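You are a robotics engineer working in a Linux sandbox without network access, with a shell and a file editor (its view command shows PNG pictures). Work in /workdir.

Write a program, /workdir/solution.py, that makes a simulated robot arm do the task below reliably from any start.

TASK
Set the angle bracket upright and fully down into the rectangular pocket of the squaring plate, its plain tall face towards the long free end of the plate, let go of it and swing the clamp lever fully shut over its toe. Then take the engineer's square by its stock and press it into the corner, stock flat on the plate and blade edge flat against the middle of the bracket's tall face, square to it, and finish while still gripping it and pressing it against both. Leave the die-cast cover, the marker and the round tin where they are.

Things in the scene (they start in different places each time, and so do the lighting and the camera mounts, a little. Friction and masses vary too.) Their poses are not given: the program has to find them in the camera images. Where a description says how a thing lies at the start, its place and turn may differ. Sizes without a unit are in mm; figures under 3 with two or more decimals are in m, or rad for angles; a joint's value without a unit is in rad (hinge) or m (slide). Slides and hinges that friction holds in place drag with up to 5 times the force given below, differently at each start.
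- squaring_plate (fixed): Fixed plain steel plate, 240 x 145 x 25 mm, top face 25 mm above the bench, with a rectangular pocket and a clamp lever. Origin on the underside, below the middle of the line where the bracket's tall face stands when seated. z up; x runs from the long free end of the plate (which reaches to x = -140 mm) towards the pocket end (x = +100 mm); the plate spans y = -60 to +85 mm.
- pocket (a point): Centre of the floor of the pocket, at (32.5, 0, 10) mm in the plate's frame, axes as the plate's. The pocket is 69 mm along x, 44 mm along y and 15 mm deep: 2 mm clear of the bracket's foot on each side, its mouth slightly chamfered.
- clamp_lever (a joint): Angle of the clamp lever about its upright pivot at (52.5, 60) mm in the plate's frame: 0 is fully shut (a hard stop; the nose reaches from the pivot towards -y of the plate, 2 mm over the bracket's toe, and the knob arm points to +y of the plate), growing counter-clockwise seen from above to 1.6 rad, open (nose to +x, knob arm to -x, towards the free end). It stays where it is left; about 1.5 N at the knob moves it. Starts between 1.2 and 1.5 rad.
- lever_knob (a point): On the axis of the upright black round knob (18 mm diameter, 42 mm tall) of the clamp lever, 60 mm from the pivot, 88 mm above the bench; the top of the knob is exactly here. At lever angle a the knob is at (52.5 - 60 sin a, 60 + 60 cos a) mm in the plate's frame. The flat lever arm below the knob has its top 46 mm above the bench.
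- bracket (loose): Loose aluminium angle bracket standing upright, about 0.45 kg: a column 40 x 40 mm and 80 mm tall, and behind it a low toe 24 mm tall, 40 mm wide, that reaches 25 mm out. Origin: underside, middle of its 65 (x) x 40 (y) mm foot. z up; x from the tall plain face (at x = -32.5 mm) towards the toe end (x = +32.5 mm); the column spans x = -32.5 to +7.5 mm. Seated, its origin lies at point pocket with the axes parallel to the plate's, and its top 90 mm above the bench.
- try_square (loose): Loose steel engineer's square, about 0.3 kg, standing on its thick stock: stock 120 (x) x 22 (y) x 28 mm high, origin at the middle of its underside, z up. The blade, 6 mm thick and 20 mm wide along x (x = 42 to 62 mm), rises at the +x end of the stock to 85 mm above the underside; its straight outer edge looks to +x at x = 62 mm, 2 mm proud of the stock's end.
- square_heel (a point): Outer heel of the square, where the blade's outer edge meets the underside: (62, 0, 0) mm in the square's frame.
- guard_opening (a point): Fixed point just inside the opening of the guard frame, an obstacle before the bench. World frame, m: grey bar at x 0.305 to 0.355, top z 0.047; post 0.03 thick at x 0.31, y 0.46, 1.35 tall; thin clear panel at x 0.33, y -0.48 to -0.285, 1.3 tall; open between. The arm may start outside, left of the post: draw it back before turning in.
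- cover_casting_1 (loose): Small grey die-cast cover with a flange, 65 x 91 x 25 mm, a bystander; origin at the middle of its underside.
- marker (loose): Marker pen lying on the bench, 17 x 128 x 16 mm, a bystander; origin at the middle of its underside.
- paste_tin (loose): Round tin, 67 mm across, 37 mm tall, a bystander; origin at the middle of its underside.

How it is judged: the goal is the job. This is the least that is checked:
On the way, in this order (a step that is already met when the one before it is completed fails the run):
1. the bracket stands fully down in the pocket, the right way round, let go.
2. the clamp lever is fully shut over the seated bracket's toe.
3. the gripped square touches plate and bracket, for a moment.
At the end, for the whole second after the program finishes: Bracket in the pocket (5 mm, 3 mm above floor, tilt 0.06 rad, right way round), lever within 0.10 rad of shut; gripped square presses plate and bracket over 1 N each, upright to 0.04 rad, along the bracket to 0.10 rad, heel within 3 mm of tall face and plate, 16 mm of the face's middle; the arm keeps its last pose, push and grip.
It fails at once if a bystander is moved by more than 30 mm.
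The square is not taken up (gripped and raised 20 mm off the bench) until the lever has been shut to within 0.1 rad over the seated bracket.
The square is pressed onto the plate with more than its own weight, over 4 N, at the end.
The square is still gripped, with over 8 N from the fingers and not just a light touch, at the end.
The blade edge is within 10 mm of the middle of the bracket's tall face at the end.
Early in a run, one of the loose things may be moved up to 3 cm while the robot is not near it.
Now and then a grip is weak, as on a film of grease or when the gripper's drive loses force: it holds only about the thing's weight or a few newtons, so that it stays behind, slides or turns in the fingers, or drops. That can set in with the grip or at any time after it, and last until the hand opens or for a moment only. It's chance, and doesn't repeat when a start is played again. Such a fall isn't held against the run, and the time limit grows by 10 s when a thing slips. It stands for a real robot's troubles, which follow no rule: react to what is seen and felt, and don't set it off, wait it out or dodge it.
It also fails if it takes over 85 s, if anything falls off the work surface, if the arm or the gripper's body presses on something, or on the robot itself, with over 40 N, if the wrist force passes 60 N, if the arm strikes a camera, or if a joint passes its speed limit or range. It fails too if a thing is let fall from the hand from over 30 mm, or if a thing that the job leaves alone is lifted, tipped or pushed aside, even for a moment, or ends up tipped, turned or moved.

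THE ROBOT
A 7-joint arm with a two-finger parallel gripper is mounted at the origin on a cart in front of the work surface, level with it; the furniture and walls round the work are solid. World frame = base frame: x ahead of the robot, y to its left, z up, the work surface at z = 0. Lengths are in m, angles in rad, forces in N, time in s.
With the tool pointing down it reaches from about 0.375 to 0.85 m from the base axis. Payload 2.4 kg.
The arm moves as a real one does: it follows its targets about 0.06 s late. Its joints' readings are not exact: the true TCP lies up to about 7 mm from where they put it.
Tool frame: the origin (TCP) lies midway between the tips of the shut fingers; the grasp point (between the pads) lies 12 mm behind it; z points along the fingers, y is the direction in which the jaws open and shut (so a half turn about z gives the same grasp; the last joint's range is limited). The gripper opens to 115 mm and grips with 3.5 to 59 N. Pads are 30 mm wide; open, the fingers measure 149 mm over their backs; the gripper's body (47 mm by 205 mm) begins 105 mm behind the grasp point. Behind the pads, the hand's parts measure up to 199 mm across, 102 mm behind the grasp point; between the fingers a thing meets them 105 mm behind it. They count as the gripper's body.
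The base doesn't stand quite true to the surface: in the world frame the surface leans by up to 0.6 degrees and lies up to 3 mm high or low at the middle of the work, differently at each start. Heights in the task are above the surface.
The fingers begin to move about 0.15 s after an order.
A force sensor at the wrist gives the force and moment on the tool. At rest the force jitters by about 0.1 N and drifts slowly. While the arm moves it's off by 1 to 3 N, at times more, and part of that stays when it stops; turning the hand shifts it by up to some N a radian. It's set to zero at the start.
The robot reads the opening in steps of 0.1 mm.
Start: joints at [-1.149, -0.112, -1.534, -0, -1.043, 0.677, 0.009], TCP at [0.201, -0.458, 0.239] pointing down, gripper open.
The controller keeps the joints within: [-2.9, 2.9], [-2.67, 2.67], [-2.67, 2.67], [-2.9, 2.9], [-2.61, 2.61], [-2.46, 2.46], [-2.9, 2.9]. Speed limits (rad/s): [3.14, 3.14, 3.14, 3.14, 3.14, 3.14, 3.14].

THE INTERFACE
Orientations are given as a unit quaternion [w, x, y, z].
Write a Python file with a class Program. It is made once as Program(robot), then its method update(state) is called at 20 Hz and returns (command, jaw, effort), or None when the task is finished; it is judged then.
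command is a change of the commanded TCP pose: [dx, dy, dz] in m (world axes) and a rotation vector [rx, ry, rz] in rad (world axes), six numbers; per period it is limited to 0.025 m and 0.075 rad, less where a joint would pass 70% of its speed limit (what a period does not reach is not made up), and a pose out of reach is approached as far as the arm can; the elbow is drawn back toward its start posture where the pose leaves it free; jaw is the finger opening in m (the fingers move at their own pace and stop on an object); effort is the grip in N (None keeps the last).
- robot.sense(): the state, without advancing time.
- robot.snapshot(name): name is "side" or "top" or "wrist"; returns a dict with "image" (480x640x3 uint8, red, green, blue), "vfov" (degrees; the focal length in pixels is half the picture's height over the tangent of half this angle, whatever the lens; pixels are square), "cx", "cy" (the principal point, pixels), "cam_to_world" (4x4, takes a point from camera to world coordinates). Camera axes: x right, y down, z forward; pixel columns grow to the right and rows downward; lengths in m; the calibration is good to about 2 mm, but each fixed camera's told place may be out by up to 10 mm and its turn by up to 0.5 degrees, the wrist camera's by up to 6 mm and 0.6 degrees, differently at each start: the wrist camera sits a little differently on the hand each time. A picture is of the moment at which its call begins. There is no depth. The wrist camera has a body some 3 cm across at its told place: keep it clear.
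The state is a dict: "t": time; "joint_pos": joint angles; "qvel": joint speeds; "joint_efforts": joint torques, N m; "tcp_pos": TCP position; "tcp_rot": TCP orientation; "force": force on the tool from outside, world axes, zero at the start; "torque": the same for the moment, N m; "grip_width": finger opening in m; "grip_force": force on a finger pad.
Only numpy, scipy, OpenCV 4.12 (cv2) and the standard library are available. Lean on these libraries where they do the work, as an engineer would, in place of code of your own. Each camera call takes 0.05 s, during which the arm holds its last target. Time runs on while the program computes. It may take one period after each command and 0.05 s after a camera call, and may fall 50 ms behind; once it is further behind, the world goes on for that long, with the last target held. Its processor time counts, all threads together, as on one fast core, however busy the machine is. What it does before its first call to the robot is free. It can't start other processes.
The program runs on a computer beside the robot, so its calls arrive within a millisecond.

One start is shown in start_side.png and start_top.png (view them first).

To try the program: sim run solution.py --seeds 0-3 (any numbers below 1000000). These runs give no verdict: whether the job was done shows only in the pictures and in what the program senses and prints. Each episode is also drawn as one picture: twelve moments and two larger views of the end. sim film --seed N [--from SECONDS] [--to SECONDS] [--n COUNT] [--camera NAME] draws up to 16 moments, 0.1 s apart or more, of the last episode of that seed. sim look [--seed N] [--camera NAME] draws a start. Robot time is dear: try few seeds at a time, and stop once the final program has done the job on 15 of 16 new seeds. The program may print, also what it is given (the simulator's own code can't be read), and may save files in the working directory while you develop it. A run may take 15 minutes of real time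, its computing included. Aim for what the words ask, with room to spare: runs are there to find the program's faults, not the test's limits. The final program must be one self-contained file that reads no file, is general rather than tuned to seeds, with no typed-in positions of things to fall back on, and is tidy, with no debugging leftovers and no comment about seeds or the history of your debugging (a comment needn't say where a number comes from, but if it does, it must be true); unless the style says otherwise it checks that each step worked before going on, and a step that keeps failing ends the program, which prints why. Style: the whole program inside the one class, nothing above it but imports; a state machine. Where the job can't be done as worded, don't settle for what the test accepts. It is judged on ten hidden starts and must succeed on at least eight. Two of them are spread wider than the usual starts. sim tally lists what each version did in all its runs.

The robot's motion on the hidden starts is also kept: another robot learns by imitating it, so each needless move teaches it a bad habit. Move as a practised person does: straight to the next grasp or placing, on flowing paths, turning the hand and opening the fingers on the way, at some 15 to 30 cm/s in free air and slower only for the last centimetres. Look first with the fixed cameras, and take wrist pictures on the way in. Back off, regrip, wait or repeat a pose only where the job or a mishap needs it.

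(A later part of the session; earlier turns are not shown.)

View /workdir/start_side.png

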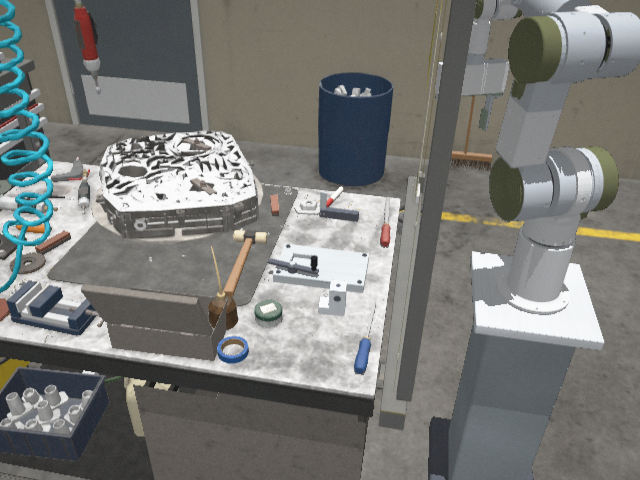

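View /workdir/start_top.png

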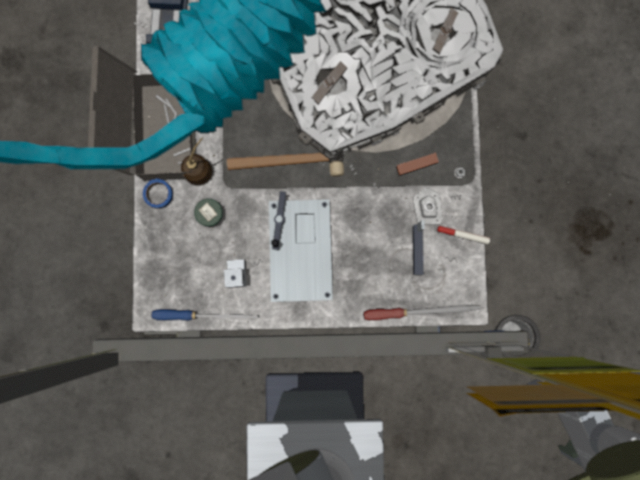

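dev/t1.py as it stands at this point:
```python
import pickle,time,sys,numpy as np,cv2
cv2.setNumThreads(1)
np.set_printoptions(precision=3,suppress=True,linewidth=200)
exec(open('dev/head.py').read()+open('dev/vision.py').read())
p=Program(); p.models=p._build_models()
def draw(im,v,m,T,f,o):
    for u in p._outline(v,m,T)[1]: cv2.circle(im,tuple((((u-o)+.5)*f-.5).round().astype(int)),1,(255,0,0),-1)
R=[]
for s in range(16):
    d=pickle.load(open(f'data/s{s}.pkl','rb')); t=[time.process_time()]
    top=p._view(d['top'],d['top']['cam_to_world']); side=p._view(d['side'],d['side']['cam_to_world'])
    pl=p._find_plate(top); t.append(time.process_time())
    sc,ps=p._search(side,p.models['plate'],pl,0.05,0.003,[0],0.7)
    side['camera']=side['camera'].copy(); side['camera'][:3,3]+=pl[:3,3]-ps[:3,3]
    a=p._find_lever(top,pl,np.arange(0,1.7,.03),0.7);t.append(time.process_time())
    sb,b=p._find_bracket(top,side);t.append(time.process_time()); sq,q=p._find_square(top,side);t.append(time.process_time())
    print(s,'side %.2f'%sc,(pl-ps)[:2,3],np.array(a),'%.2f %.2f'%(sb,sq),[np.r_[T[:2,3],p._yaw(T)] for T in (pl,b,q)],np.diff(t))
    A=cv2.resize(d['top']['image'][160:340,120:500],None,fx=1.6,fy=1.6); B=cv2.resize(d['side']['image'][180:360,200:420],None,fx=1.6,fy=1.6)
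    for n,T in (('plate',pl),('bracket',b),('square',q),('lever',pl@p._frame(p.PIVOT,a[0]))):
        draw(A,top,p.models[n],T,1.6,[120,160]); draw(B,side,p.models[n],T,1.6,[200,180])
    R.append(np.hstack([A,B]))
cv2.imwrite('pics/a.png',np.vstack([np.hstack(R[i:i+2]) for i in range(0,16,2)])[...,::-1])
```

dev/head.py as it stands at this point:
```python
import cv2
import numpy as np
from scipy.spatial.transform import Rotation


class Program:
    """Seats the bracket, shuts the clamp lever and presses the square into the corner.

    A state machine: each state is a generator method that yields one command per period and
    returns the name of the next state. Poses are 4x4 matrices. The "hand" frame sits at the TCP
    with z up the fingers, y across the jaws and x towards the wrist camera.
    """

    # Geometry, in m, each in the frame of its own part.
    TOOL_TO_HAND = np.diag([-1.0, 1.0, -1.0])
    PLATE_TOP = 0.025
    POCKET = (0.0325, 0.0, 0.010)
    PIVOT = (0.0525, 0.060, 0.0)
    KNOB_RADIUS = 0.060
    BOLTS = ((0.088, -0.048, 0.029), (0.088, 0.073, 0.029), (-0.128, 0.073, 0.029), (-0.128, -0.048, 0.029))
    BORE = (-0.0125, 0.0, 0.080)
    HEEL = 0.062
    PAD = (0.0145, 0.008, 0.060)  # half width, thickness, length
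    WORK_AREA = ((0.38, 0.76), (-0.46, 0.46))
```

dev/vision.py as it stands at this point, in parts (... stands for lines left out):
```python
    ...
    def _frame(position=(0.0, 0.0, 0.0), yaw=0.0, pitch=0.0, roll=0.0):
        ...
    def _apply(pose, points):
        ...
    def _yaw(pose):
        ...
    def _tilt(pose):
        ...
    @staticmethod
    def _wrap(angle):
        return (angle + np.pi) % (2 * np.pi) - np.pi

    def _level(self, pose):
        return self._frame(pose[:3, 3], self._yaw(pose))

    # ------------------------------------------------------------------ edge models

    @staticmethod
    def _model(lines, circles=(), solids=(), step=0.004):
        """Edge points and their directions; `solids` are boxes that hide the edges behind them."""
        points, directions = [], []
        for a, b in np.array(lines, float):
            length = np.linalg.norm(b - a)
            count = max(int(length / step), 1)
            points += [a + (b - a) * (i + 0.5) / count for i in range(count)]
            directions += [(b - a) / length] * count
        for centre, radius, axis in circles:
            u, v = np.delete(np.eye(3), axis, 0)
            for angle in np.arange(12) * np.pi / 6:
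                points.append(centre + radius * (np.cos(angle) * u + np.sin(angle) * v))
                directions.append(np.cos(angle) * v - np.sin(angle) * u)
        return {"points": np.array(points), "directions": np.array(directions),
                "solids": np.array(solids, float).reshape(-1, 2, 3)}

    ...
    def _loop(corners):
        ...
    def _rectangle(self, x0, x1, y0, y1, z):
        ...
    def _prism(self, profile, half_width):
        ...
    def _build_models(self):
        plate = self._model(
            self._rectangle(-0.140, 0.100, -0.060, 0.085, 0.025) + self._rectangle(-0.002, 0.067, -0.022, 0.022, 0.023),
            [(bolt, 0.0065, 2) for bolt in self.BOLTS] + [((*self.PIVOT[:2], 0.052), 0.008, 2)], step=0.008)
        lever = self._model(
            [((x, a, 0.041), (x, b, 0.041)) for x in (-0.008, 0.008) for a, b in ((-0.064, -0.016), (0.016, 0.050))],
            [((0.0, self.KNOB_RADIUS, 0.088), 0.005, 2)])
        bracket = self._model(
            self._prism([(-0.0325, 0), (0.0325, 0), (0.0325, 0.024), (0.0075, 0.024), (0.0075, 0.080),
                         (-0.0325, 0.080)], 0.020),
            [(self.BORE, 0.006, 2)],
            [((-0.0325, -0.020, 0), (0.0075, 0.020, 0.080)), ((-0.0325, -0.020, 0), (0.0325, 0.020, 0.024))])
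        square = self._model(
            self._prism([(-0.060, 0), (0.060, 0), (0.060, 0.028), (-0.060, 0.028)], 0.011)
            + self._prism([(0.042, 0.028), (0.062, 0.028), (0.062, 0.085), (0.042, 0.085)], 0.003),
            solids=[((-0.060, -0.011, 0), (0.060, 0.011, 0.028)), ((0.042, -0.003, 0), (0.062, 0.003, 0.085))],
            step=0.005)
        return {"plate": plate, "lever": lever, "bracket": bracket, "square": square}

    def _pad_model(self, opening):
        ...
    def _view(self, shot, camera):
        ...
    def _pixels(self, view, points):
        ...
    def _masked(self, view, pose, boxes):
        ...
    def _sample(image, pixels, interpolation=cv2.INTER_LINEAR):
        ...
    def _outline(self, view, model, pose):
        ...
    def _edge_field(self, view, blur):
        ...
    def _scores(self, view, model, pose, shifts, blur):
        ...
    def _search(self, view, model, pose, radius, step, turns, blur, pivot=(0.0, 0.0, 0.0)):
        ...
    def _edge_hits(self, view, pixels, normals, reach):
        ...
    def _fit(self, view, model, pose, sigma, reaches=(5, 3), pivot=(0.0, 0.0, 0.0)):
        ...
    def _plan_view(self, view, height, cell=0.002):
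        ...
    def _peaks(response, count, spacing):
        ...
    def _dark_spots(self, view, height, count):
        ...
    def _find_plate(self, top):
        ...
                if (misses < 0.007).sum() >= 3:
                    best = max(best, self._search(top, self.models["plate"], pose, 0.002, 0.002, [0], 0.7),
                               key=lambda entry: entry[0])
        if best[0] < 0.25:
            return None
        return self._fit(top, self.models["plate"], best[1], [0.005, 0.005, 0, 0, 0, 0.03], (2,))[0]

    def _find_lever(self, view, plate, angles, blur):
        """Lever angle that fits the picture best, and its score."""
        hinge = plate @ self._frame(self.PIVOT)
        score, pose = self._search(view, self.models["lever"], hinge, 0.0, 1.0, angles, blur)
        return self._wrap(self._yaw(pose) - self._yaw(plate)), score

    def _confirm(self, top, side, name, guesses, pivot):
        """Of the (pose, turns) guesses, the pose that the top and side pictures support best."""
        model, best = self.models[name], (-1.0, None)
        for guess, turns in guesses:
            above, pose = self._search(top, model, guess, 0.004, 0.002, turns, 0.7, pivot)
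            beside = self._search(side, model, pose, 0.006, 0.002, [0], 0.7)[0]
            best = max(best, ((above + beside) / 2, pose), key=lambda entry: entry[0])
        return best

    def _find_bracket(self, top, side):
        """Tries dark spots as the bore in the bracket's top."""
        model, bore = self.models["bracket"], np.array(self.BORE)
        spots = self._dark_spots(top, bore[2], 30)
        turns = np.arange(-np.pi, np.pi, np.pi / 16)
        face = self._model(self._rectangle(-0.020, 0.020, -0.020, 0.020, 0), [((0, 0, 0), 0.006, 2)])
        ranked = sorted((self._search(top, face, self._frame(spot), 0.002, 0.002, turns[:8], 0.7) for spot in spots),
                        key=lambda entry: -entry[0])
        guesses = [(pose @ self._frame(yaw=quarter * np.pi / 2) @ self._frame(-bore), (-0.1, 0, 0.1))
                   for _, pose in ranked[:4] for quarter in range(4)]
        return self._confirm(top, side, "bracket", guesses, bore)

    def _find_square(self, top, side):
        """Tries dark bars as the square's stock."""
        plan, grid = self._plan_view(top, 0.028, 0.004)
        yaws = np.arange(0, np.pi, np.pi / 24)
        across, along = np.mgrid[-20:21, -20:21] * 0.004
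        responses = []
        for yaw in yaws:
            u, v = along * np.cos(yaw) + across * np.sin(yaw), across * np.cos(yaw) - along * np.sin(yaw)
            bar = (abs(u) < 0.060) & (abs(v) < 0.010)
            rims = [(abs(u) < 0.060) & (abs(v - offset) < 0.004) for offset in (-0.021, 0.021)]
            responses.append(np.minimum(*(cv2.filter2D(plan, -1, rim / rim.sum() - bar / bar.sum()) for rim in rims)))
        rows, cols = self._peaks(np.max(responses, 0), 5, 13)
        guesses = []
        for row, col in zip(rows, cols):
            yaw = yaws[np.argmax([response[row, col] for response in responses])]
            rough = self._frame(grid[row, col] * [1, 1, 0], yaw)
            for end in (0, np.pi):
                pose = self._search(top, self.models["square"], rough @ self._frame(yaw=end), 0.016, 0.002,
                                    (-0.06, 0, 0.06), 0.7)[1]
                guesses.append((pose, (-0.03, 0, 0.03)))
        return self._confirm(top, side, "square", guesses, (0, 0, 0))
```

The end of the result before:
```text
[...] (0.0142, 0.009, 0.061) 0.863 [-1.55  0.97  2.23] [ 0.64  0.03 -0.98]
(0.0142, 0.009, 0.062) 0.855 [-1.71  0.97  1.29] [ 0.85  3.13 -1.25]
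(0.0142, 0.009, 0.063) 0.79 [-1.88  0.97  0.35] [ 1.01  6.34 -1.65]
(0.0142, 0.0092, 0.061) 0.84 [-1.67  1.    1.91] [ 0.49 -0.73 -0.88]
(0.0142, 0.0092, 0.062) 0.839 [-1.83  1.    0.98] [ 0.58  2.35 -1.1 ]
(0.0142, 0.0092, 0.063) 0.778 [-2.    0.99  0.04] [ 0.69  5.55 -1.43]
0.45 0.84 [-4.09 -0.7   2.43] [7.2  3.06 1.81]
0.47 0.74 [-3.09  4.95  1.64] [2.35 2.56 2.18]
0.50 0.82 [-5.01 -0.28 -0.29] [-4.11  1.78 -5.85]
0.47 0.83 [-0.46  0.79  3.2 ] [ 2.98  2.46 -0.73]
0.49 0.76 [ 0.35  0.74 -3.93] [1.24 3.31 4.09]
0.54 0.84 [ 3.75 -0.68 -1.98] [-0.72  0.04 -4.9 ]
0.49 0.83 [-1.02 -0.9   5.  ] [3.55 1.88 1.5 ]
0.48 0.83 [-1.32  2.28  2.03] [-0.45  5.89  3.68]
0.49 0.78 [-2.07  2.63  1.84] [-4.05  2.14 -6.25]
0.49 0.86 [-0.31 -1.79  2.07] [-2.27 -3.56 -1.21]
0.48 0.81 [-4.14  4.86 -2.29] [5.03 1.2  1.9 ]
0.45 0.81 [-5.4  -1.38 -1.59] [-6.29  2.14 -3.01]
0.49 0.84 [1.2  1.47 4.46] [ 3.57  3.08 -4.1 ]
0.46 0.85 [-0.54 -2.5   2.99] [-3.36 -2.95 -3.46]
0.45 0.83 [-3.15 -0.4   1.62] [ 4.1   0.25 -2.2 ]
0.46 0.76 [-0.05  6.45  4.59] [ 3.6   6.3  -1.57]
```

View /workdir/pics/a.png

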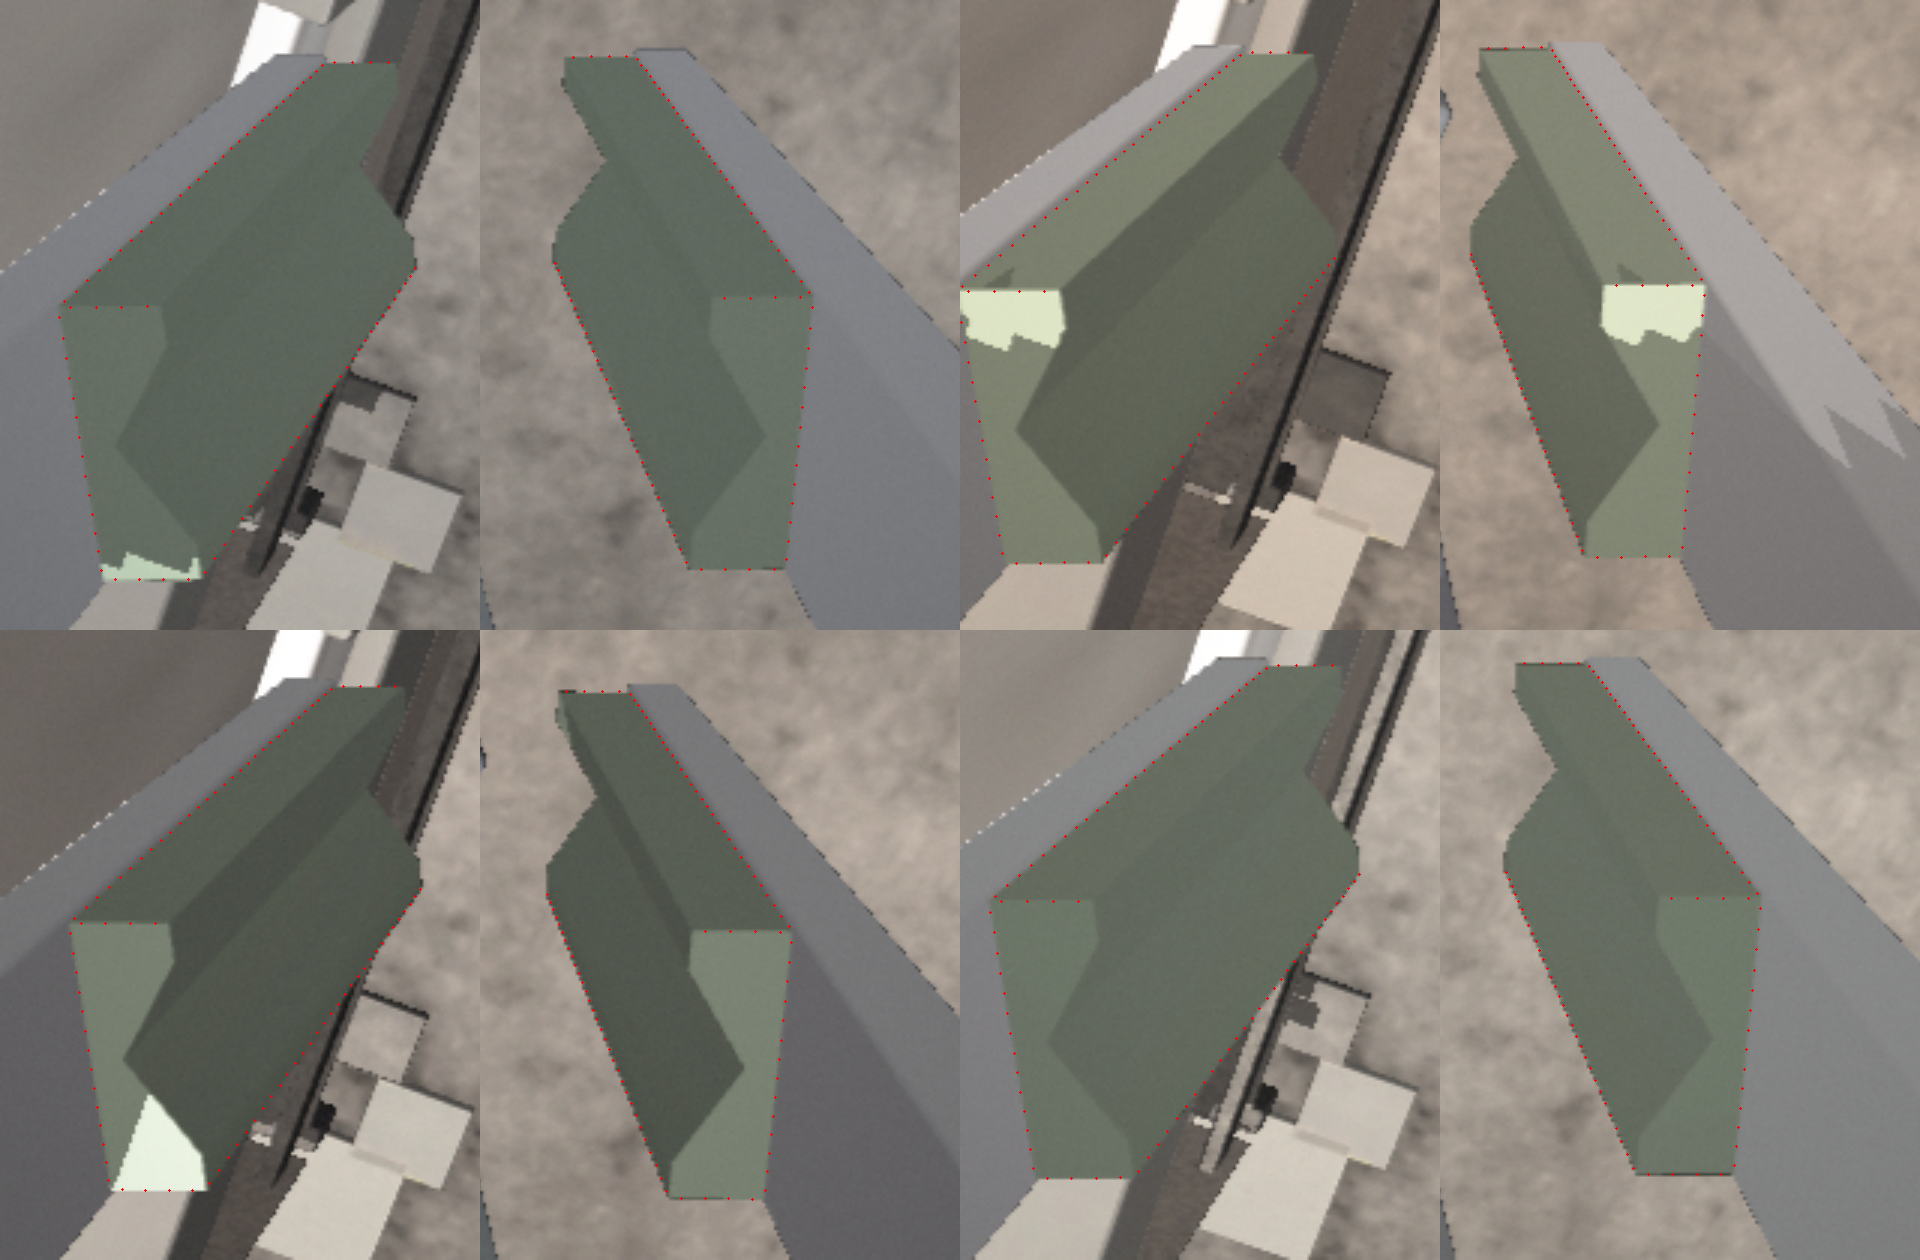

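```bash
cd /workdir; python3 - <<'E'
s=open('dev/head.py').read()
s=s.replace("(0.0145, 0.008, 0.060)","(0.0142, 0.009, 0.0613)")
s+='''    # Per loose part: grasp (fingertips), width and footprint, jaw opening and hand height on approach.
    PARTS = {
        "bracket": {"grasp": (-0.0115, 0.0, 0.043), "half": (0.0325, 0.020), "opening": 0.064, "hover": 0.125},
        "square": {"grasp": (0.004, 0.0, 0.008), "half": (0.062, 0.011), "opening": 0.042, "hover": 0.115},
    }

    # Motion, in m, rad, s and N.
    PERIOD = 0.05
    FAST, BRISK, SLOW = 0.28, 0.18, 0.08
    TURN_RATE = 1.25
    CARRY_HEIGHT = 0.052
    CLEAR_HEIGHT = 0.106  # fingertips over the knob and the seated bracket
    GRIP = 45.0
    TRIES = 4

    def __init__(self, robot):
        cv2.setNumThreads(1)
        self.robot = robot
        self.models = self._build_models()
        self.states = {
            "look": self._look, "reach": self._reach, "grip": self._grip, "carry": self._carry,
            "seat": self._seat, "release": self._release, "swing": self._swing, "press": self._press,
            "recover": self._recover,
        }
        self.state, self.steps = "look", None
        self.failures = {}
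        self.part = "bracket"  # the loose part being dealt with
        self.poses = {}  # world poses of the plate and the parts
        self.lever = None  # lever angle
        self.held = None  # pose of the gripped part in the hand frame
        self.mount = None  # pose of the wrist camera in the hand frame
        self.lens = None  # focal length and principal point of the wrist camera
        self.jaw = None
        self.route = []  # (hand coordinates, speed) still to be passed
        self.smoothing = np.hanning(9)[1:-1] / np.hanning(9).sum()
        self.trail = self.aims = self.sent = None
        self.trim = np.zeros(6)
        self.forces = []

    def update(self, state):
        self._read(state)
        while self.state is not None:
            self.steps = self.steps or self.states[self.state]()
            try:
                return next(self.steps), self.jaw, self.GRIP
            except StopIteration as finished:
                self.state, self.steps = finished.value, None
        return None

    def _read(self, state):
        self.now, self.width, self.squeeze = state["t"], state["grip_width"], state["grip_force"]
        self.forces = self.forces[-3:] + [np.array(state["force"])]
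        self.hand = np.eye(4)
        self.hand[:3, :3] = Rotation.from_quat(np.roll(state["tcp_rot"], -1)).as_matrix() @ self.TOOL_TO_HAND
        self.hand[:3, 3] = state["tcp_pos"]
        if self.sent is None:
            self.sent, self.jaw = self._coordinates(self.hand), self.width
            self.trail, self.aims = [self.sent] * len(self.smoothing), [self.sent] * 3

    def _stop(self, reason):
        print(f"Stopped at {self.now:.1f} s: {reason}")

    def _retry(self, reason, state):
        """Counts a mishap and names the state to go on with, or stops if it keeps happening."""
        self.failures[reason] = self.failures.get(reason, 0) + 1
        if self.failures[reason] >= self.TRIES:
            return self._stop(f"{reason}, {self.TRIES} times")
        print(f"{self.now:.1f} s: {reason}, trying again")
        return state

'''
open('dev/head.py','w').write(s)
s=open('dev/vision.py').read()
s=s.replace('''            self._rectangle(-0.140, 0.100, -0.060, 0.085, 0.025) + self._rectangle(-0.002, 0.067, -0.022, 0.022, 0.023),
            [(bolt, 0.0065, 2) for bolt in self.BOLTS] + [((*self.PIVOT[:2], 0.052), 0.008, 2)], step=0.008)''','''            [line for z in (0, self.PLATE_TOP) for line in self._rectangle(-0.140, 0.100, -0.060, 0.085, z)]
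            + self._rectangle(-0.002, 0.067, -0.022, 0.022, 0.023),
            [(bolt, 0.0065) for bolt in self.BOLTS] + [((*self.PIVOT[:2], 0.052), 0.008)],
            [((-0.140, -0.060, 0), (0.100, 0.085, 0.023))], step=0.008)''')
s=s.replace("0.005, 2)]","0.005)]").replace("0.006, 2)]","0.006)]")
s=s.replace('''        for centre, radius, axis in circles:
            u, v = np.delete(np.eye(3), axis, 0)
            for angle in np.arange(12) * np.pi / 6:
                points.append(centre + radius * (np.cos(angle) * u + np.sin(angle) * v))
                directions.append(np.cos(angle) * v - np.sin(angle) * u)
''','''        for centre, radius in circles:
            for angle in np.arange(12) * np.pi / 6:
                points.append(centre + radius * np.array([np.cos(angle), np.sin(angle), 0]))
                directions.append(np.array([-np.sin(angle), np.cos(angle), 0]))
''')
s=s.replace('''        rows, cols = self._peaks(np.max(responses, 0), 5, 13)
''','''        off_lever = np.linalg.norm(grid[..., :2] - self._hinge()[:2, 3], axis=2) > 0.045
        rows, cols = self._peaks(np.max(responses, 0) * off_lever, 5, 13)
''')
s=s.replace("pose, 0.006, 0.002, [0], 0.7)[0]","pose, 0.009, 0.0015, [0], 0.7)[0]")
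a=s.index('    def _find_lever'); b=s.index('    def _confirm')
s=s[:a]+'''    def _find_lever(self, view, angles, blur):
        """Updates the lever angle from the picture; False if the lever isn't seen at any of `angles`."""
        score, pose = self._search(view, self.models["lever"], self._hinge(), 0.0, 1.0, angles, blur)
        if score > 0.15:
            self.lever = self._wrap(self._yaw(pose) - self._yaw(self.poses["plate"]))
        return score > 0.15

'''+s[b:]
s=s.replace('''    # ------------------------------------------------------------------ edge models''','''    def _hinge(self, angle=0.0):
        return self.poses["plate"] @ self._frame(self.PIVOT, angle)

    def _seated(self):
        return self.poses["plate"] @ self._frame(self.POCKET)

    # ------------------------------------------------------------------ edge models''')
s+='''
    def _survey(self, names):
        """Finds the plate and the named parts with the fixed cameras; returns None if one isn't seen."""
        shots = [self.robot.snapshot(name) for name in ("top", "side")]
        top, side = (self._view(shot, np.array(shot["cam_to_world"])) for shot in shots)
        if "plate" not in self.poses:
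            self.poses["plate"] = self._find_plate(top)
        plate = self.poses["plate"]
        if plate is None:
            return None
        for view in (top, side):  # make both cameras agree on where the plate is
            seen = self._search(view, self.models["plate"], plate, 0.054, 0.003, [0], 0.7)[1]
            seen = self._fit(view, self.models["plate"], seen, [0.003, 0.003, 0, 0, 0, 0.01], (2,))[0]
            view["camera"] = plate @ np.linalg.inv(seen) @ view["camera"]
        for name in names:
            score, pose = {"bracket": self._find_bracket, "square": self._find_square}[name](top, side)
            if score < 0.2:
                return None
            self.poses[name] = pose
        return top

    # ------------------------------------------------------------------ the wrist camera

    def _calibrate_wrist(self):
        """Finds how the wrist camera really sits on the hand, from the pads it sees."""
        shot = self.robot.snapshot("wrist")
        self._read(self.robot.sense())
        told = np.linalg.inv(self.hand) @ shot["cam_to_world"]
        view, pads = self._view(shot, told), self._pad_model(self.width)
        trials = [self._search(view, pads, self._frame((0, 0, z)), 0.010, 0.001, [0], 2.0)
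                  for z in np.arange(-0.006, 0.009, 0.002)]
        pose = max(trials, key=lambda entry: entry[0])[1]
        pose, match = self._fit(view, pads, pose, [0.004] * 3 + [0.007] * 3, (6, 4, 2), told[:3, 3])
        self.mount = np.linalg.inv(pose) @ told if match > 0.4 else told
        self.told_to_true = np.linalg.inv(told) @ self.mount
        self.lens = {"focal": view["focal"], "centre": view["centre"], "clear": view["clear"]}

    def _without_fingers(self, view):
        inner = self.width / 2
        boxes = [((-0.015, side * inner, 0), (0.015, side * (inner + 0.018), 0.125)) for side in (-1, 1)]
        return self._masked(view, view["hand"], boxes + [((-0.03, -0.1, 0.117), (0.0245, 0.1, 0.125))])

    def _wrist_view(self):
        shot = self.robot.snapshot("wrist")
        self.aims = self.aims[1:] + self.aims[-1:]
        view = self._view(shot, shot["cam_to_world"] @ self.told_to_true)
        view["hand"] = view["camera"] @ np.linalg.inv(self.mount)
        return self._without_fingers(view)

    def _in_sight(self, name):
        """Share of the part's edges that a wrist picture would show now."""
        view = self._without_fingers({**self.lens, "camera": self.hand @ self.mount, "hand": self.hand})
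        pixels = self._outline(view, self.models[name], self.poses[name])[1]
        return self._sample(view["clear"], pixels[None], cv2.INTER_NEAREST).mean()

    def _refine(self, view, name, radius, turn):
        """Updates a standing thing's pose from a wrist picture; False if it isn't seen near its old one."""
        model, pose = self.models[name], self.poses[name]
        if radius > 0.01:
            pose = self._search(view, model, pose, radius, 0.003, np.arange(-turn, turn + 0.01, 0.05), 2.5)[1]
        pose = self._search(view, model, pose, 0.004, 0.001, (-0.025, 0, 0.025), 1.2)[1]
        pose, match = self._fit(view, model, pose, [0.01, 0.01, 0.004, 0.006, 0.006, 0.05], (5, 3, 2))
        if match > 0.4:
            self.poses[name] = self._level(pose)
        return match > 0.4

    def _check_hold(self, view):
        """Updates where the part sits in the hand; False if it has slid or turned too far."""
        model, grasp = self.models[self.part], self.PARTS[self.part]["grasp"]
        pose, match = self._fit(view, model, view["hand"] @ self.held, [0.004, 0.001, 0.004, 0.005, 0.03, 0.01],
                                (6, 4, 2), grasp)
        held = np.linalg.inv(view["hand"]) @ pose
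        if match < 0.4 or self._tilt(held) > 0.05 or np.linalg.norm(self._apply(held, grasp)) > 0.008:
            return False
        self.held = held
        return True

    def _see_plate(self, view):
        """Updates the plate's pose from a wrist picture in which the held part hides some of it."""
        view = self._masked(view, view["hand"] @ self.held, self.models[self.part]["solids"])
        old = self.poses["plate"]
        if not self._refine(view, "plate", 0.004 if self.plate_seen else 0.030, 0.0):
            return False
        if not self.plate_seen:  # the top camera is out by about as much for the square
            self.poses["square"] = self.poses["plate"] @ np.linalg.inv(old) @ self.poses["square"]
            self._find_lever(view, self.lever + np.arange(-0.15, 0.15, 0.01), 1.2)
        self.plate_seen = True
        return True

'''
open('dev/vision.py','w').write(s)
s=open('dev/head.py').read()
s=s.replace("        self.lever = None ","        self.plate_seen = False  # by the wrist camera\n        self.lever = None ")
s=s.replace("        self.lens = None","        self.told_to_true = None  # correction of the wrist camera's told pose\n        self.lens = None")
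open('dev/head.py','w').write(s)
E
cat > dev/motion.py <<'E'
    # ------------------------------------------------------------------ moving the hand

    def _coordinates(self, pose):
        """(x, y, z, yaw, pitch, roll) of a hand pose, the yaw within half a turn of the arm's bearing."""
        yaw, pitch, roll = Rotation.from_matrix(pose[:3, :3]).as_euler("ZYX")
        bearing = np.arctan2(pose[1, 3], pose[0, 3])
        return np.r_[pose[:3, 3], bearing + self._wrap(yaw - bearing), pitch, roll]

    @staticmethod
    def _at_height(coordinates, z):
        return np.r_[coordinates[:2], z, coordinates[3:]]

    def _command(self, aim, trimming):
        """The step to the new aim. The trim makes up for what the arm is steadily off its aims."""
        error = 0.2 * self.aims[-3] + 0.8 * self.aims[-2] - self._coordinates(self.hand)
        error[3] = self._wrap(error[3])
        self.trim += trimming * np.clip(error, -0.006, 0.006)
        self.aims = self.aims[1:] + [aim]
        old, self.sent = self.sent, aim + self.trim
        turn = Rotation.from_euler("ZYX", self.sent[3:]) * Rotation.from_euler("ZYX", old[3:]).inv()
        return np.r_[self.sent[:3] - old[:3], turn.as_rotvec()]

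    def _follow(self):
        """One period along the route. A lead point runs it, and smoothing rounds its corners."""
        lead, time_left = self.trail[-1], self.PERIOD
        while self.route and time_left > 0:
            goal, speed = self.route[0]
            gap = goal - lead
            needed = max(np.linalg.norm(gap[:3]) / speed, np.linalg.norm(gap[3:]) / self.TURN_RATE, 1e-9)
            lead = lead + gap * min(time_left / needed, 1.0)
            if needed <= time_left:
                self.route.pop(0)
            time_left -= needed
        self.trail = self.trail[1:] + [lead]
        return self._command(self.smoothing @ self.trail, 0.08)

    def _creep(self, velocity, trimming=0.0):
        """One period of slow, unsmoothed motion, for work by touch."""
        aim = self.aims[-1] + np.r_[velocity, np.zeros(6 - len(velocity))] * self.PERIOD
        self.route, self.trail = [], [aim] * len(self.trail)
        return self._command(aim, np.array(trimming))

    def _to_go(self):
        """How far the aim still has to go along the route."""
        points = [self.aims[-1], self.trail[-1]] + [goal for goal, _ in self.route]
        return np.linalg.norm(np.diff(points, axis=0)[:, :3], axis=1).sum()

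    def _finish_route(self, within=0.001):
        while self.route or self._to_go() > within:
            yield self._follow()

    def _distance(self, coordinates):
        return np.linalg.norm(self.hand[:2, 3] - coordinates[:2])

    def _entry(self):
        """Way points that draw the hand back, past the guard's panel or post, and into the opening."""
        start = self.trail[-1]
        bearing = np.arctan2(start[1], start[0])
        side = np.sign(bearing)
        return [(np.r_[radius * np.cos(angle), side * radius * np.sin(angle), start[2], side * angle, 0, 0], self.FAST)
                for radius, angle in ((0.32, 1.0), (0.295, 0.62)) if abs(bearing) > angle]

    def _obstacles(self):
        """(point on its top, distance to keep) of what stands taller than a part is carried."""
        margin = 0.012 if self.plate_seen else 0.024
        hinge = self._hinge(self.lever)
        found = [(self._apply(hinge, (0, y, 0.050)), 0.008 + margin) for y in (-0.05, -0.025, 0, 0.03)]
        found.append((self._apply(hinge, (0, self.KNOB_RADIUS, 0.088)), 0.009 + margin))
        if self.part == "bracket":
            return found + [(self._apply(self.poses["square"], (0.052, 0, 0.085)), 0.010 + margin)]
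        return found + [(self._apply(self._seated(), (x, y, 0.080)), margin)
                        for x in (-0.0325, 0.0075) for y in (-0.02, 0, 0.02)]

    def _carry_route(self, corners, lifting):
        """Route of the hand through the part poses `corners`, low but over whatever is in the way."""
        held, half = np.linalg.inv(self.held), self.PARTS[self.part]["half"]
        nodes = np.array([self.trail[-1]] + [self._coordinates(pose @ held) for pose in corners])
        marks = np.r_[0, np.cumsum(np.linalg.norm(np.diff(nodes[:, :2], axis=0), axis=1) + 1e-6)]
        along = np.linspace(0, marks[-1], int(marks[-1] / 0.012) + 2)
        path = np.transpose([np.interp(along, marks, column) for column in nodes.T])
        path[:, 3] = np.linspace(nodes[0, 3], nodes[-1, 3], len(path))
        tops, keep = (np.array(column) for column in zip(*self._obstacles()))
        floor = np.full(len(path), self.poses["plate"][2, 3] + self.CARRY_HEIGHT)
        for i, point in enumerate(path):
            local = self._apply(np.linalg.inv(self._frame(point[:3], point[3]) @ self.held), tops)
            close = np.linalg.norm(np.maximum(abs(local[:, :2]) - half, 0), axis=1) < keep
            if close.any():
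                floor = np.maximum(floor, tops[close, 2].max() + 0.016 - abs(along - along[i]))
        path[:, 2] = floor + held[2, 3]
        return [(point, self.BRISK if i == 0 else self.FAST) for i, point in enumerate(path) if i > 0 or lifting]

    def _shift_route(self, change):
        """Moves the end of the route by `change`, and the way points before it by a growing share."""
        route = self.route or [(self.trail[-1], self.SLOW)]
        self.route = [(point + change * (i + 1) / len(route), speed) for i, (point, speed) in enumerate(route)]

    def _gripping(self):
        """Whether the fingers still squeeze the part."""
        return abs(self.width - 2 * self.PARTS[self.part]["half"][1]) < 0.004 and self.squeeze > self.GRIP / 3

    # ------------------------------------------------------------------ states

    def _look(self):
        top = self._survey(("bracket", "square"))
        if top is None or not self._find_lever(top, np.arange(0.9, 1.62, 0.02), 0.7):
            self.poses = {}
            yield self._follow()
            return self._retry("the fixed cameras don't show the plate, lever, bracket and square", "look")
        self._calibrate_wrist()
        self.route = self._entry()
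        return "reach"

    def _reach(self):
        """Flies to the part, finds it exactly on the way in, and sinks the open fingers around it."""
        name, part = self.part, self.PARTS[self.part]

        def stations():
            grasp = self._coordinates(self.poses[name] @ self._frame(part["grasp"]))
            return self._at_height(grasp, self.poses[name][2, 3] + part["hover"]), grasp

        hover, grasp = stations()
        self.route.append((hover, self.FAST))
        self.jaw = part["opening"]
        while self._distance(hover) > 0.015 and (self._distance(hover) > 0.12 or self._in_sight(name) < 0.75):
            yield self._follow()
        if not self._refine(self._wrist_view(), name, 0.054, 0.2):
            yield from self._finish_route()
            if not self._refine(self._wrist_view(), name, 0.054, 0.4):
                return self._retry(f"the {name} is not where it was seen", "recover")

        hover, grasp = stations()
        self.route = self.route[:-1] + [(hover, self.FAST), (grasp + [0, 0, 0.02, 0, 0, 0], self.BRISK),
                                        (grasp, self.SLOW)]
        while self.hand[2, 3] > hover[2] - 0.015 or self._distance(hover) > 0.01:
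            yield self._follow()
        if self._refine(self._wrist_view(), name, 0.004, 0.0):
            change = stations()[1] - grasp
            self.route = [(point + change, speed) for point, speed in self.route or [(grasp, self.SLOW)]]
        rest = np.mean(self.forces, 0)
        while self._to_go() > 0.008:
            if self.forces[-1][2] - rest[2] > 15:
                yield self._creep([0, 0, 0.1])
                return self._retry(f"the fingers met something on the way down to the {name}", "recover")
            yield self._follow()
        return "grip"

    def _grip(self):
        self.jaw, start = 0.0, self.now
        while not (self._gripping() and self._to_go() < 0.001):
            if self.now - start > 1.2:
                return self._retry(f"the fingers did not get hold of the {self.part}", "recover")
            yield self._follow()
        x, _, z = (np.linalg.inv(self.hand) @ self.poses[self.part])[:3, 3]
        self.held = self._frame((x, 0, z))  # the jaws have centred and squared it
        return "carry"

    def _target(self):
        """Where the held part is to be just before it touches anything."""
        if self.part == "bracket":
            return self.poses["plate"] @ self._frame((*self.POCKET[:2], self.PLATE_TOP + 0.004))
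        return self.poses["plate"] @ self._frame((-self.HEEL - 0.005, 0, self.PLATE_TOP + 0.004))

    def _carry(self):
        """Carries the part to its place, looking at the plate and at the grip on the way in."""
        name, plate = self.part, self.poses["plate"]

        def stations():
            end = self._target()
            above = end @ self._frame((0 if name == "bracket" else -0.012, 0, 0))
            return [self._coordinates(pose @ np.linalg.inv(self.held)) for pose in (above, end)]

        above, end = stations()
        corners = [self._frame(above[:3], *above[3:]) @ self.held]
        x, y, _ = self._apply(np.linalg.inv(plate), self.poses[name][:3, 3])
        if name == "square" and x > -self.HEEL - 0.02 and abs(y) > 0.05:  # come round the bracket's corner
            corners.insert(0, corners[0] @ self._frame((0, 0.045 * np.sign(y), 0)))
        self.route = self._carry_route(corners, True)
        height = self.route[-1][0][2]

        for near in (0.07, 0.008):
            while self._gripping() and (self._distance(above) > near or self.hand[2, 3] < end[2] + 0.008):
                self.poses[name] = self.hand @ self.held
                yield self._follow()
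            if not self._gripping():
                return self._retry(f"the {name} slipped", "recover")
            view = self._wrist_view()
            if not self._check_hold(view):
                return self._retry(f"the {name} slipped", "recover")
            seen = self._see_plate(view)
            old, (above, end) = above, stations()
            if near > 0.01:
                self._shift_route(above - old)
                self.route.append((self._at_height(above, end[2] + 0.018), self.BRISK))
            elif not seen and not self.plate_seen:
                return self._stop("the wrist camera does not show the plate")
        self.route = [(self._at_height(above, min(end[2] + 0.018, self.trail[-1][2])), self.BRISK), (end, self.SLOW)]
        while self._to_go() > 0.003:
            if not self._gripping():
                return self._retry(f"the {name} slipped", "recover")
            yield self._follow()
        return "seat" if name == "bracket" else "press"

    def _seat(self):
        """Lowers the bracket by touch, giving way to the pocket's chamfer and walls."""
        rest, start = np.mean(self.forces[-2:], 0), self.now
        goal = self._coordinates(self._seated() @ np.linalg.inv(self.held))
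        lean, firm = np.zeros(6), 0
        while firm < 2:
            force = self.forces[-1] - rest
            depth = self.hand[2, 3] - goal[2]
            if not self._gripping() or depth < -0.007 or self.now - start > 4:
                return self._retry("the bracket slipped", "recover")
            firm = firm + 1 if force[2] > 6 else 0
            lean[:2] += np.clip((force[:2] - np.clip(force[:2], -2.5, 2.5)) * 1e-4, -0.0005, 0.0005)
            velocity = 10 * (goal + lean - self.aims[-1])
            limit = 0.02 if depth < 0.004 else 0.03
            velocity[2] = np.clip((force[2] - 9) * 0.003, -limit, limit)
            yield self._creep(velocity)
        if self.hand[2, 3] - goal[2] > 0.006:
            self.poses["bracket"] = self.hand @ self.held
            return self._retry("the bracket caught on the pocket's rim", "carry")
        return "release"

    def _at_knob(self, angle, height, play=0.0):
        """Hand coordinates that straddle the knob; the jaws turn most of the way with it."""
        plate = self.poses["plate"]
        knob = self._apply(self._hinge(angle), (0, self.KNOB_RADIUS, height))
        pose = self._frame(knob, self._yaw(plate) - 1.1 * max(1 - angle / 1.35, 0))
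        return self._coordinates(pose @ self._frame((0, play, 0)))

    def _open_and_rise(self, opening, height):
        self.jaw, self.held, start = opening, None, self.now
        while self.width < opening - 0.008 and self.now - start < 0.8:
            yield self._creep([0, 0, 0])
        self.route = [(self._at_height(self.trail[-1], self.poses["plate"][2, 3] + height), self.BRISK)]

    def _release(self):
        """Lets go and, on the way to the knob, checks that the bracket stands in the pocket."""
        yield from self._open_and_rise(0.054, self.CLEAR_HEIGHT)
        self.route.append((self._at_knob(self.lever, self.CLEAR_HEIGHT), self.BRISK))
        while self.hand[2, 3] < self.poses["plate"][2, 3] + 0.075:
            yield self._follow()
        view = self._wrist_view()
        seated = self.poses["bracket"] = self._seated()
        pose = self._search(view, self.models["bracket"], seated, 0.004, 0.001, (-0.04, 0, 0.04), 1.2)[1]
        pose, match = self._fit(view, self.models["bracket"], pose, [0.004, 0.004, 0.006, 0.02, 0.02, 0.05], (5, 3, 2))
        if match < 0.4 or np.linalg.norm(pose[:3, 3] - seated[:3, 3]) > 0.006 or self._tilt(pose) > 0.06:
            return self._retry("the bracket is not down in the pocket", "recover")
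        self._find_lever(view, self.lever + np.arange(-0.1, 0.1, 0.01), 1.2)
        return "swing"

    def _swing(self):
        """Pushes the knob round between the nearly shut fingers until the lever meets its stop."""
        self.route = self.route[:-1] + [(self._at_knob(self.lever, self.CLEAR_HEIGHT), self.BRISK),
                                        (self._at_knob(self.lever, 0.060), self.BRISK)]
        while self.hand[2, 3] < self.poses["plate"][2, 3] + 0.085 and len(self.route) > 1:
            yield self._follow()
        self.jaw = 0.034
        yield from self._finish_route(0.025)
        self.jaw, rest = 0.020, np.mean(self.forces, 0)
        self.route = [(self._at_knob(angle, 0.060, 0.005), 0.12) for angle in np.linspace(self.lever, 0.06, 12)]
        while self._to_go() > 0.003 and np.linalg.norm(self.forces[-1] - rest) < 22:
            yield self._follow()
        ahead, beyond = self.poses["plate"][:3, 0], self._at_knob(0.0, 0.060, 0.005)
        while (rest - self.forces[-1]) @ ahead < 12 and (self.hand[:3, 3] - beyond[:3]) @ ahead < 0.008:
            yield self._creep(0.025 * ahead)
        yield self._creep(-0.04 * ahead)

        yield from self._open_and_rise(0.034, self.CLEAR_HEIGHT + 0.005)
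        while self.hand[2, 3] < self.poses["plate"][2, 3] + 0.066:
            yield self._follow()
        view = self._wrist_view()
        self._refine(view, "plate", 0.004, 0.0)
        if not self._find_lever(view, np.arange(-0.05, 1.6, 0.02), 1.2) or self.lever > 0.06:
            self.route.append((self._at_knob(self.lever, self.CLEAR_HEIGHT), self.BRISK))
            return self._retry("the lever is not shut", "swing")
        self.part = "square"
        return "reach"

    def _press(self):
        """Feels for the plate, slides up to the bracket, then presses on both."""
        rest, start = np.mean(self.forces[-2:], 0), self.now
        axes = self.poses["plate"][:3, :3]
        goal = self._coordinates(self._target() @ self._frame((0.005, 0, -0.004)) @ np.linalg.inv(self.held))
        steady = 0
        while steady < 5:
            ahead, across, down = (self.forces[-1] - rest) @ axes * [-1, 1, 1]
            beyond = (self.hand[:3, 3] - goal[:3]) @ axes
            if not self._gripping() or beyond[0] > 0.009 or beyond[2] < -0.006 or self.now - start > 5:
                self.poses["square"] = self._frame(goal[:3], *goal[3:]) @ self.held
                return self._retry("the square slipped", "recover")
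            weight = 10.0 if ahead > 7 else 3.0
            steady = steady + 1 if 10 < ahead < 20 and 7 < down < 15 else 0
            velocity = np.clip([(14 - ahead) * 0.0015, 0, (down - weight) * 0.002], -0.02, 0.02)
            yield self._creep(axes @ velocity)
        return None

    def _recover(self):
        yield self._follow()
        return self._stop("no recovery yet")
E
cat > dev/harness.py <<'E'

import pickle, time
Base=Program
class Rec:
    def __init__(s,r,o): s.r=r; s.o=o
    def sense(s): return s.r.sense()
    def snapshot(s,n):
        d=s.r.snapshot(n); s.o.shots.append((n,d,s.o.now,s.o.state)); return d
class Program(Base):
    def __init__(s,r):
        s.shots=[]; s.log=[]; s.fits=[]; s.events=[]
        super().__init__(Rec(r,s)); s.last=None; s.t_state=0
    def _fit(s,view,model,pose,*a,**k):
        T,m=super()._fit(view,model,pose,*a,**k)
        name=next((n for n,x in s.models.items() if x is model),'pads')
        if s.state!='look' or name=='pads':
            px=s._outline(view,model,T)[1]
            s.fits.append((len(s.shots)-1,name,T,m,px,{k:view[k] for k in ('camera','hand') if k in view},pose))
            H=np.linalg.inv(view['hand'])@T if 'hand' in view else T
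            s.events.append('  %.2f %s fit %s m=%.2f w=%s ypr=%s  hand=%s %s'%(s.now,s.state,name,m,(T[:3,3]*1e3).round(1),Rotation.from_matrix(T[:3,:3]).as_euler('ZYX').round(3),(H[:3,3]*1e3).round(1),Rotation.from_matrix(H[:3,:3]).as_euler('ZYX').round(3)))
        return T,m
    def _find_lever(s,view,angles,blur):
        r=super()._find_lever(view,angles,blur)
        sc=s._search(view,s.models['lever'],s._hinge(),0.,1.,[s.lever or 0],blur)[0]
        s.events.append('  %.2f lever %.3f score %.2f'%(s.now,s.lever or 0,sc))
        if s.state!='look': s.fits.append((len(s.shots)-1,'lever',None,sc,s._outline(view,s.models['lever'],s._hinge(s.lever))[1],None,None))
        return r
    def inject(s,st,c): return c
    def update(s,st):
        t0=time.process_time(); c=super().update(st); dt=time.process_time()-t0
        if c is not None: c=s.inject(st,c)
        s.log.append(dict(st,state=s.state,aim=s.aims[-1].copy(),trim=s.trim.copy(),jaw=s.jaw,cpu=dt,hand=s._coordinates(s.hand),plate=s.poses.get('plate')))
        if s.state!=s.last: s.events.append('%.2f -> %s'%(st['t'],s.state)); s.last=s.state
        if c is None or (len(s.log)%100==0 and len(s.log)>500): s.dump(c is None)
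        return c
    def dump(s,final):
        if final:
            for n in ('wrist','side'): s.robot.snapshot(n)
        pickle.dump(dict(log=s.log,shots=s.shots,fits=s.fits,events=s.events),open('/workdir/data/last.pkl','wb'))
E
cat > dev/go.sh <<'E'
#!/bin/bash
# usage: go.sh [-i inject.py] seeds...
cd /workdir; INJ=/dev/null; if [ "$1" = -i ]; then INJ=$2; shift 2; fi
cat dev/head.py dev/vision.py dev/motion.py > solution.py
cat solution.py dev/harness.py $INJ > dev/run.py
for s in "$@"; do rm -f data/last.pkl; sim run dev/run.py --seeds $s | grep -v '^1 run'; mv data/last.pkl data/r$s.pkl 2>/dev/null; done
E
chmod +x dev/go.sh
cat > dev/show.py <<'E'
import pickle,sys,numpy as np,cv2
np.set_printoptions(precision=1,suppress=True,linewidth=220,floatmode='fixed')
d=pickle.load(open(f'/workdir/data/r{sys.argv[1]}.pkl','rb'))
if len(sys.argv)>2:
    for l in d['log']:
        if float(sys.argv[2])<=l['t']<=float(sys.argv[3]):
            P=l['plate']; R=P[:3,:3]
            print('%.2f %-7s'%(l['t'],l['state']),'pos',(l['hand'][:3]-P[:3,3])@R*1e3,'aim-pos',(l['aim']-l['hand'])[:3]@R*1e3,'ypr',(l['aim']-l['hand'])[3:]*1e3,'trim',l['trim'][:3]*1e3,'F',l['force']@R,'w %.1f g %.0f cpu %.0f'%(l['grip_width']*1e3,l['grip_force'],l['cpu']*1e3))
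else:
    print('\n'.join(d['events']))
    ims=[]
    for i,(n,s,t,st) in enumerate(d['shots']):
        if i<3: continue
        im=s['image'].copy()
        for f in d['fits']:
            if f[0]==i:
                for u in f[4]: cv2.circle(im,tuple((u*8).round().astype(int)),8,(255,0,0),-1,cv2.LINE_AA,3)
        cv2.putText(im,'%.2f %s'%(t,st),(5,20),0,.7,(255,255,0),2); ims.append(im)
    while len(ims)%4: ims.append(ims[0]*0)
    im=np.vstack([np.hstack(ims[i:i+4]) for i in range(0,len(ims),4)])
    cv2.imwrite('/workdir/pics/a.png',cv2.resize(im,None,fx=.78,fy=.78,interpolation=cv2.INTER_AREA)[...,::-1])
E
dev/go.sh 2; python3 dev/show.py 2
```

```text
seed 2: ran (18.02 s, 0.17 s of it while the program computed)
  peaks (forces smoothed over 0.04 s; joint_speed as a share of its limit): {'wrist_N': 16.27, 'joint_speed': 0.43}
seed 2 drawn, picture: /workdir/pics/film_21_2.png
  0.00 lever 1.240 score 0.65
  0.32 look fit pads m=0.89 w=[-5.  -0.3  0.3] ypr=[-0.006  0.001 -0.004]  hand=[-5.  -0.3  0.3] [-0.006  0.001 -0.004]
0.00 -> reach
  3.17 reach fit bracket m=0.64 w=[487.8 296.7  -9.1] ypr=[-0.049  0.004  0.001]  hand=[  27.3  103.7 -155.7] [0.159 0.003 0.002]
  3.72 reach fit bracket m=0.69 w=[488.  293.2  -6.9] ypr=[-0.048  0.001 -0.002]  hand=[  12.6   -3.2 -102. ] [ 0.004 -0.003 -0.001]
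4.12 -> grip
4.52 -> carry
  5.87 carry fit bracket m=0.73 w=[578.  109.2 109. ] ypr=[ 0.187  0.003 -0.002]  hand=[ 10.9  -0.3 -41.4] [-0.001  0.006 -0.003]
  5.87 carry fit plate m=0.48 w=[563.6  34.5  -4.9] ypr=[ 0.277  0.002 -0.   ]  hand=[ -17.5  -71.  -155.2] [ 0.088  0.005 -0.   ]
  5.87 lever 1.220 score 0.39
  6.27 carry fit bracket m=0.68 w=[596.2  44.4  64.3] ypr=[ 0.269  0.002 -0.006]  hand=[ 11.   -0.4 -41.4] [ 0.001  0.006 -0.004]
  6.27 carry fit plate m=0.60 w=[562.8  36.2  -5.6] ypr=[0.272 0.002 0.001]  hand=[ -23.8    0.8 -111.1] [0.003 0.007 0.003]
6.72 -> seat
7.77 -> release
  8.42 release fit bracket m=0.66 w=[593.5  45.8   2.6] ypr=[ 0.27  -0.002  0.004]  hand=[ 10.   -0.  -76.7] [-0.001  0.004  0.001]
  8.42 lever 1.220 score 0.48
8.42 -> swing
  11.17 swing fit plate m=0.51 w=[563.7  35.1  -4. ] ypr=[0.27  0.001 0.001]  hand=[  71.7 -116.3  -72.9] [ 1.01  -0.002  0.004]
  11.17 lever -0.010 score 0.74
11.17 -> reach
  12.12 reach fit square m=0.51 w=[ 607.1 -104.2   -8.4] ypr=[-0.278  0.005 -0.006]  hand=[  42.6  -68.2 -120.2] [ 0.167  0.017 -0.007]
  12.57 reach fit square m=0.69 w=[ 606.7 -101.6   -7.7] ypr=[-0.279  0.002  0.002]  hand=[ -5.1   2.2 -99. ] [0.007 0.006 0.002]
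13.12 -> grip
13.52 -> carry
  14.42 carry fit square m=0.72 w=[519.7 -39.3  50.6] ypr=[ 0.062  0.005 -0.001]  hand=[-3.6  0.2 -8.4] [-0.001  0.009 -0.   ]
  14.42 carry fit plate m=0.33 w=[561.5  36.6  -2.2] ypr=[ 0.272 -0.     0.001]  hand=[ 42.6  73.3 -61.3] [0.21  0.004 0.003]
  14.72 carry fit square m=0.71 w=[489.6   8.4  46. ] ypr=[ 0.247  0.003 -0.002]  hand=[-3.7  0.2 -9. ] [-0.     0.009 -0.   ]
  14.72 carry fit plate m=0.51 w=[562.5  37.2  -4.9] ypr=[ 0.272 -0.002  0.002]  hand=[ 73.7  10.3 -60.3] [0.024 0.004 0.003]
15.22 -> press
16.62 -> None
```

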